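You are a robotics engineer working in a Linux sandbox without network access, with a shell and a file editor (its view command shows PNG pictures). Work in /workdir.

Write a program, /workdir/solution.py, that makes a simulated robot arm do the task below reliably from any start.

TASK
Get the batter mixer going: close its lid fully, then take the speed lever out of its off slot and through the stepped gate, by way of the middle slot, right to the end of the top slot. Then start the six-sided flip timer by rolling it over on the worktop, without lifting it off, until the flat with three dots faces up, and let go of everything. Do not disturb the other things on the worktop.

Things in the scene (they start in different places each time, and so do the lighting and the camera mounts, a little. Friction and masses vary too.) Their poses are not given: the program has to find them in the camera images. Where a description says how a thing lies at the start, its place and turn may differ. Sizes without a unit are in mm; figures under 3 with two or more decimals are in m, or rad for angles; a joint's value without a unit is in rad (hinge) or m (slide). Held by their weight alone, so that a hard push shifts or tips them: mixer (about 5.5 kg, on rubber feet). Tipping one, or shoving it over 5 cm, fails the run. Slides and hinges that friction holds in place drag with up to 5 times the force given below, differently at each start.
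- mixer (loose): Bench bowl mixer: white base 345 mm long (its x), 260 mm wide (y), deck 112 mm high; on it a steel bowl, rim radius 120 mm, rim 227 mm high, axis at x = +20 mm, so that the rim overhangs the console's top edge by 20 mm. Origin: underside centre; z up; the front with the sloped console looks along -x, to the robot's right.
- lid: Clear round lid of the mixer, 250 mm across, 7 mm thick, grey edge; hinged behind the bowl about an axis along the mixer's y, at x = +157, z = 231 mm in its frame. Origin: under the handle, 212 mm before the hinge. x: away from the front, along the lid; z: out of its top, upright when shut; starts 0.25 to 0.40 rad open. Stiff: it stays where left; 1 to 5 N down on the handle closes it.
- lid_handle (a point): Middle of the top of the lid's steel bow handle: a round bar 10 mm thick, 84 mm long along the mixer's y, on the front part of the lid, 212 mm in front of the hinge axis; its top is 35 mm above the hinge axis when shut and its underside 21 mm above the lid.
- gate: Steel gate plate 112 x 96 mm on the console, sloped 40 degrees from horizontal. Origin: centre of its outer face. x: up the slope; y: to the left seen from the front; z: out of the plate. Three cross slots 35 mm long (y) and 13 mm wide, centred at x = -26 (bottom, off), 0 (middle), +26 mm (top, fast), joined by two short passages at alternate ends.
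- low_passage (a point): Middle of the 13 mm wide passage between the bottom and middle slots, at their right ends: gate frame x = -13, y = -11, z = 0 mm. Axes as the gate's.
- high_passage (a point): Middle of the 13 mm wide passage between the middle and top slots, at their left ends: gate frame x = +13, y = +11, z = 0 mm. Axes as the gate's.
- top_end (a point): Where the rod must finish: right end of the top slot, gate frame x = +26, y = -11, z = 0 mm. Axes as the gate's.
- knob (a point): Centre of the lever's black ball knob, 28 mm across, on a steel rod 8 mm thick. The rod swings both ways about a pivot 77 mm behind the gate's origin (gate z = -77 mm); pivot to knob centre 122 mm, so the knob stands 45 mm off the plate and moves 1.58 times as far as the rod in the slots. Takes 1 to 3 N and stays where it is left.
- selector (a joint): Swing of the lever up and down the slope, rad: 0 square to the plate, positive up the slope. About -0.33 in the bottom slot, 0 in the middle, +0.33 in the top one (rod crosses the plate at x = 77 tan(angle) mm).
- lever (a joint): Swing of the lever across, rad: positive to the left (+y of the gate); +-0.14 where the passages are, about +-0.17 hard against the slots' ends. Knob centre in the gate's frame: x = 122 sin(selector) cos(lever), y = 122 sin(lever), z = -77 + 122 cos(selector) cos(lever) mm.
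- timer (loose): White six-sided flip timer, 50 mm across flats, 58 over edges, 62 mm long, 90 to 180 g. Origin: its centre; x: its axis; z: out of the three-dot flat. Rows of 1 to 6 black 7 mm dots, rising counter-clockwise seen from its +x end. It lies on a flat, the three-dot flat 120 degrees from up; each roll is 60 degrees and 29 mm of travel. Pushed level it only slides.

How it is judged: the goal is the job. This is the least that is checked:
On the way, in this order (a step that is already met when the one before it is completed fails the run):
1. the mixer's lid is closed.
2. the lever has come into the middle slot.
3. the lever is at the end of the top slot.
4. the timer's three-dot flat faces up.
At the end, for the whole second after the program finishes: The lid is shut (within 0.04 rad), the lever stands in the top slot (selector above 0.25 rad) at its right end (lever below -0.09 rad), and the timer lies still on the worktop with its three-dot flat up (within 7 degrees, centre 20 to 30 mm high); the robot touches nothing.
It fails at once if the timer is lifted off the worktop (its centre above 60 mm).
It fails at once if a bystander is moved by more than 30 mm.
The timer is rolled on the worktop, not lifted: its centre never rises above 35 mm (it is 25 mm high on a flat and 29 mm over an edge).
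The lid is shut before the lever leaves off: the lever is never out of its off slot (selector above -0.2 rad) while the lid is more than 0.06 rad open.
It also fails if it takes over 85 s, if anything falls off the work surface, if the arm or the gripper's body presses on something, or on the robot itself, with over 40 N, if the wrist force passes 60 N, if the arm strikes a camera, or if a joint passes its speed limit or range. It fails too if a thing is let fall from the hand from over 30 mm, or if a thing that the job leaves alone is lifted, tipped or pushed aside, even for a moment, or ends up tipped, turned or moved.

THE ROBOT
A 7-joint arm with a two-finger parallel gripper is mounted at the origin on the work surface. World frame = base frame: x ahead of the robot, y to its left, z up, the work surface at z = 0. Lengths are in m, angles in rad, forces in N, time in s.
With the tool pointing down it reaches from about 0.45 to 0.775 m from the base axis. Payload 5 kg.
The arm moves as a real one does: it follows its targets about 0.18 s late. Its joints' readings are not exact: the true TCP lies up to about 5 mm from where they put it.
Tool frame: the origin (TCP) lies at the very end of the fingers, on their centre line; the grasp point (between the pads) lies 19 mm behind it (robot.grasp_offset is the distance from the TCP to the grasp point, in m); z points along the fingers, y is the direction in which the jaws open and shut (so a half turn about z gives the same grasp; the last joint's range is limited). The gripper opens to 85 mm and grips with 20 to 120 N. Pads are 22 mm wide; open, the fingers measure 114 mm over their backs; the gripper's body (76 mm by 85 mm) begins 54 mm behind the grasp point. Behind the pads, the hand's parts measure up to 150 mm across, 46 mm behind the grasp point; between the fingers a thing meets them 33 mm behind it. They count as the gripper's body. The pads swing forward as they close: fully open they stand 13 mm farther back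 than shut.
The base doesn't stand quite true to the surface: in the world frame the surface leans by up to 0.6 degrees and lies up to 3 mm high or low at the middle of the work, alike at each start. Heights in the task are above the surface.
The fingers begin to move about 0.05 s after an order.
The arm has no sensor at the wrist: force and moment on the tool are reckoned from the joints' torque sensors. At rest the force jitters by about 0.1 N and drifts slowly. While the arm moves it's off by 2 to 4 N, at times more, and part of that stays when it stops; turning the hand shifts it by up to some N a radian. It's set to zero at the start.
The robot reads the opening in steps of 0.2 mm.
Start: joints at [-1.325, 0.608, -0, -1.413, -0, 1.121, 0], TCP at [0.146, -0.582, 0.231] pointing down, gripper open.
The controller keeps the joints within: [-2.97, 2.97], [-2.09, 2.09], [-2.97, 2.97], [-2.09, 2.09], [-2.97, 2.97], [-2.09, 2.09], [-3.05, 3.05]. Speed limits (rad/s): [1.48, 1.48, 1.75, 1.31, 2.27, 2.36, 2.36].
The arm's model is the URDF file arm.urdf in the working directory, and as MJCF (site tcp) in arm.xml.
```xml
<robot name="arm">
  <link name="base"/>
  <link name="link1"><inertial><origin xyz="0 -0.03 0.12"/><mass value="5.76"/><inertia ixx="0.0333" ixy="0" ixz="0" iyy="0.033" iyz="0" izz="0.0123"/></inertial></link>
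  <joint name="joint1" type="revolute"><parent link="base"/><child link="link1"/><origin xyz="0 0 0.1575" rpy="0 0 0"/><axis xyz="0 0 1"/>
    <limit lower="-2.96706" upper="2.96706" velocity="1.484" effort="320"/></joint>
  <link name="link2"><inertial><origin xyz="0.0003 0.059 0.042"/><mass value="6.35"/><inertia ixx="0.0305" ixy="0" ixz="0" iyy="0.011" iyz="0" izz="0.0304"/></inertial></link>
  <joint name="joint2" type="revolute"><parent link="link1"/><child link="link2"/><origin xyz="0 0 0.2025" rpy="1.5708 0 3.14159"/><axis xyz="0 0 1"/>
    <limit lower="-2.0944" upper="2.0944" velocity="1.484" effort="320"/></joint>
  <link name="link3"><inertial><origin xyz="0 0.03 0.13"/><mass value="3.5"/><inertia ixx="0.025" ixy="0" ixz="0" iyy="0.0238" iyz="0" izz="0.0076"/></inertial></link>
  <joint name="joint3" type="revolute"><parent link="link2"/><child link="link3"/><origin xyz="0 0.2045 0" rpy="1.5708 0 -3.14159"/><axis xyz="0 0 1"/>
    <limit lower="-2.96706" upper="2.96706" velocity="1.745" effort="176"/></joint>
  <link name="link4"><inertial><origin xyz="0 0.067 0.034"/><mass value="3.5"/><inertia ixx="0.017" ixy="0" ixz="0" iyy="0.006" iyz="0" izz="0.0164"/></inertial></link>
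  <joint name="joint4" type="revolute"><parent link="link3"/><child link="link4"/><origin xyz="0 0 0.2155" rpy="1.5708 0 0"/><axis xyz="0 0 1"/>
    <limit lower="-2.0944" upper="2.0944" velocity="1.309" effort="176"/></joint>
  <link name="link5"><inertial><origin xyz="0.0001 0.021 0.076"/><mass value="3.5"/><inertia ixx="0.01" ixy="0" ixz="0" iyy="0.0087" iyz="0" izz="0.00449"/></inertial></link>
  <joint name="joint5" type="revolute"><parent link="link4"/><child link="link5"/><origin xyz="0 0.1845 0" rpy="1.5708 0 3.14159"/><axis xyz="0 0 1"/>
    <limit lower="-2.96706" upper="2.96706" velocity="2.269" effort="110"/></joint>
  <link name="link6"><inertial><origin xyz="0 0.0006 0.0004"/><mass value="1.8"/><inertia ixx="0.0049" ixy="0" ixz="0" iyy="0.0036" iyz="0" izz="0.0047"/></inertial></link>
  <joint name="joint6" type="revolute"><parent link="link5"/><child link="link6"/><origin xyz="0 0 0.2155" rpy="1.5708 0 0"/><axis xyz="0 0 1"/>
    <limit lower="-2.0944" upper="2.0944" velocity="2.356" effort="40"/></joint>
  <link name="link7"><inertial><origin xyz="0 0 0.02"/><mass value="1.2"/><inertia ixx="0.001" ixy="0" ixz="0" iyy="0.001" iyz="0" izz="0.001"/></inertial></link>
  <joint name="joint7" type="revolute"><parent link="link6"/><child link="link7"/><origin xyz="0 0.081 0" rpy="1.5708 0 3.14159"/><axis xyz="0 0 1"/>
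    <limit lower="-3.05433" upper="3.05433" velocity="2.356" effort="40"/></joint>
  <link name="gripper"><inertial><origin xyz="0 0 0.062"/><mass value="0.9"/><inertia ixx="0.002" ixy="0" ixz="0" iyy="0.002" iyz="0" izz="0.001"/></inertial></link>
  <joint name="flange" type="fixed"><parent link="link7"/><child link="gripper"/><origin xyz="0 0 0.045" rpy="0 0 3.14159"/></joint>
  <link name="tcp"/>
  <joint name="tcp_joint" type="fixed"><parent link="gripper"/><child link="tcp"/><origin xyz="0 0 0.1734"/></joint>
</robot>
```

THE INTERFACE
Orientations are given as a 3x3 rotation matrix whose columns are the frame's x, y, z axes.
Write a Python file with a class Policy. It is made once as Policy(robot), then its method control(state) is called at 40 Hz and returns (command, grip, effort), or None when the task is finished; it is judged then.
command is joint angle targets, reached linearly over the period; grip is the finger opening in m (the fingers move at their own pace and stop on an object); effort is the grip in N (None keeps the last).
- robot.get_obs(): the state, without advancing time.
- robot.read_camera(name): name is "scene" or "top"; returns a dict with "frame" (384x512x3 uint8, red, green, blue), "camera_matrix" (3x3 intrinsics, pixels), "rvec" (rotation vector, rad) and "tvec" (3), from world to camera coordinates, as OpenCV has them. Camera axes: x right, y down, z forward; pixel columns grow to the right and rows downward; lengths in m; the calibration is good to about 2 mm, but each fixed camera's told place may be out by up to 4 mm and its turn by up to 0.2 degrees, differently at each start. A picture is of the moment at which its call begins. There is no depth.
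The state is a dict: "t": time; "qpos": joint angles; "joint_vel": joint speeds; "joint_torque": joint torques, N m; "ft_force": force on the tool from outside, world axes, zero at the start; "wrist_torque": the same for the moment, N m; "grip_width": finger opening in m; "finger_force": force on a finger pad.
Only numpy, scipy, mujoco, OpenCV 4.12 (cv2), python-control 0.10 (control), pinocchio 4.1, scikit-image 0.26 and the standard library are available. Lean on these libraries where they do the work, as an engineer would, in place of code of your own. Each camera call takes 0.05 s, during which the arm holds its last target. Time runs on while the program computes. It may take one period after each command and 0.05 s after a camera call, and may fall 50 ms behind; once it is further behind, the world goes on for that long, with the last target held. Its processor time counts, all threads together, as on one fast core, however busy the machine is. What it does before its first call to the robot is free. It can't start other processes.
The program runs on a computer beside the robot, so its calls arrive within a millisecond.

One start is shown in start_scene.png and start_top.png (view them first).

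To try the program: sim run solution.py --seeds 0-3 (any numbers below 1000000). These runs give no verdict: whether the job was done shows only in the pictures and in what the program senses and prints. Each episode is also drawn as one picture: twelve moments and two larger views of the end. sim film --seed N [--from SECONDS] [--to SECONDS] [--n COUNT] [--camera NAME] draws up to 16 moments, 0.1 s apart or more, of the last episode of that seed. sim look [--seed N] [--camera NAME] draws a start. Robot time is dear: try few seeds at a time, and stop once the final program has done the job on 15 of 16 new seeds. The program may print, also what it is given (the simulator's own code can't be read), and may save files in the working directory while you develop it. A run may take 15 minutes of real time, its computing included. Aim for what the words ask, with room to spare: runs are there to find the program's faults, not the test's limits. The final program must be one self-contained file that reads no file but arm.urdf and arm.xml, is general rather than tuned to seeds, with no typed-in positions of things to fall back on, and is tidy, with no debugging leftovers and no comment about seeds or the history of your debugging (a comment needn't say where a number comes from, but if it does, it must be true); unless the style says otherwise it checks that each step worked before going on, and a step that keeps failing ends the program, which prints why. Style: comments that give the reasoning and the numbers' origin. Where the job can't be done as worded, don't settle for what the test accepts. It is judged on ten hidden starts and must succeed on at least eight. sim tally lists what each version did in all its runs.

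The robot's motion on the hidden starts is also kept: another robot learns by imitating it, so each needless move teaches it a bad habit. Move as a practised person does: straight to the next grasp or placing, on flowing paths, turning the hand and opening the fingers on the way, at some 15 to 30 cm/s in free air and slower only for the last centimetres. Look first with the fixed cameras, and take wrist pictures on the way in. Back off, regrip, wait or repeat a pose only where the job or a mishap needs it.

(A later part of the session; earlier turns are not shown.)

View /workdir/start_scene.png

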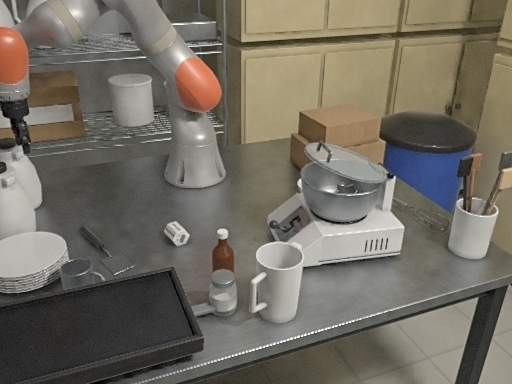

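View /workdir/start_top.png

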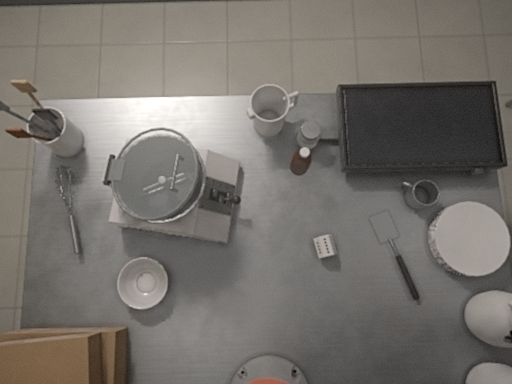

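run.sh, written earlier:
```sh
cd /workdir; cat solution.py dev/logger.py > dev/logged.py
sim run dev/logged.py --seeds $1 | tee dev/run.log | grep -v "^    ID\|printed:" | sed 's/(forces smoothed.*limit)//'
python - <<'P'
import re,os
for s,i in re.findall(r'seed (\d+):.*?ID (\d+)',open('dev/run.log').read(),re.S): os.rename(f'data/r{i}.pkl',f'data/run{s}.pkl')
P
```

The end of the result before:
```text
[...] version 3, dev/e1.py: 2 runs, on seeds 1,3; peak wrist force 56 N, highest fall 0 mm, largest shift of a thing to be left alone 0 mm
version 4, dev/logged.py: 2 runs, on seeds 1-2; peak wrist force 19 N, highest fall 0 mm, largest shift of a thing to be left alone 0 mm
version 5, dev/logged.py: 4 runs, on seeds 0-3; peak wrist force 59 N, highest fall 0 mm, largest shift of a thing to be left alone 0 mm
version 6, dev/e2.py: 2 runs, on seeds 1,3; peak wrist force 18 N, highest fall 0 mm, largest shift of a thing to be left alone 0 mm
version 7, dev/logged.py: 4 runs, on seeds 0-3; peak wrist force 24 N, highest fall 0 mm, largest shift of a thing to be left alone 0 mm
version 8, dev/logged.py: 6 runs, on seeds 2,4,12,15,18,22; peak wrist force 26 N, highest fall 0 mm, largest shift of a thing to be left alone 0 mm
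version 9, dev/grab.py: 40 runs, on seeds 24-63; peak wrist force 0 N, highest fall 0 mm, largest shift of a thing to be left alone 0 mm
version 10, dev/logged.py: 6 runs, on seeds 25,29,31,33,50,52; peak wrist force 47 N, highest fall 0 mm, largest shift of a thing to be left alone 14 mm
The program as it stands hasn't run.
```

```bash
cd /workdir && bash dev/run.sh 25,50,33,60 && python dev/summ.py 25 50 33 60; sim tally | tail -3
```

```text
seed 25: ran (31.99 s, 0.34 s of it while the program computed)
  peaks : {'wrist_N': 22.64, 'joint_speed': 0.56}
    Lever, try 1: the gate's wall was not felt.
    Done: lid shut, lever at the end of the top slot, three dots up.
seed 50: ran (29.08 s, 0.31 s of it while the program computed)
  peaks : {'wrist_N': 22.69, 'joint_speed': 0.8}
    Done: lid shut, lever at the end of the top slot, three dots up.
seed 33: ran (28.5 s, 0.33 s of it while the program computed)
  peaks : {'wrist_N': 21.0, 'joint_speed': 0.64}
    Done: lid shut, lever at the end of the top slot, three dots up.
seed 60: ran (28.36 s, 0.28 s of it while the program computed)
  peaks : {'wrist_N': 52.48, 'joint_speed': 0.63}
    Done: lid shut, lever at the end of the top slot, three dots up.
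seed 25 drawn, picture: /workdir/pics/film_94_25.png
seed 33 drawn, picture: /workdir/pics/film_94_33.png
seed 50 drawn, picture: /workdir/pics/film_94_50.png
seed 60 drawn, picture: /workdir/pics/film_94_60.png
4 run
  25 bias [1.3 2.1 1.3] off [ 0.9 -0.1 -1.1] wmin 26.3 Fmax 17 | dz -1.7 press 9..22 drift -1 | dz -2.0 press 8..21 drift 0 | up 3 match 0.95 dyaw -1 slow 0 tilt [(45, -30), (45, 0)] lever 0.35 -0.17 moved 0.1
  50 bias [1.1 3.4 0.2] off [ 3.9  1.2 -0.3] wmin 26.3 Fmax 18 | dz -0.0 press 10..22 drift 1 | dz -1.7 press 10..21 drift 1 | up 3 match 0.96 dyaw -1 slow 11 tilt [(40, 30), (45, 0)] lever 0.34 -0.19 moved 0.9
  33 bias [-1.5  1.3 -0.8] off [5.1 2.2 0.5] wmin 26.5 Fmax 18 | dz -1.3 press 10..22 drift 1 | dz -1.0 press 10..20 drift 2 | up 3 match 0.96 dyaw -0 slow 0 tilt [(35, 0), (45, 0)] lever 0.34 -0.17 moved 0.1
  60 bias [-3.7  1.9 -0.4] off [ 3.9  4.8 -1.2] wmin 26.3 Fmax 15 | dz -1.4 press 12..24 drift -2 | dz 1.0 press 12..54 drift -4 | up 3 match 0.85 dyaw -0 slow 0 tilt [(45, 0), (45, 0)] lever 0.34 -0.18 moved 0.1
version 10, dev/logged.py: 6 runs, on seeds 25,29,31,33,50,52; peak wrist force 47 N, highest fall 0 mm, largest shift of a thing to be left alone 14 mm
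version 11, dev/logged.py: 4 runs, on seeds 25,33,50,60; peak wrist force 52 N, highest fall 0 mm, largest shift of a thing to be left alone 0 mm
The program as it stands hasn't run.
```

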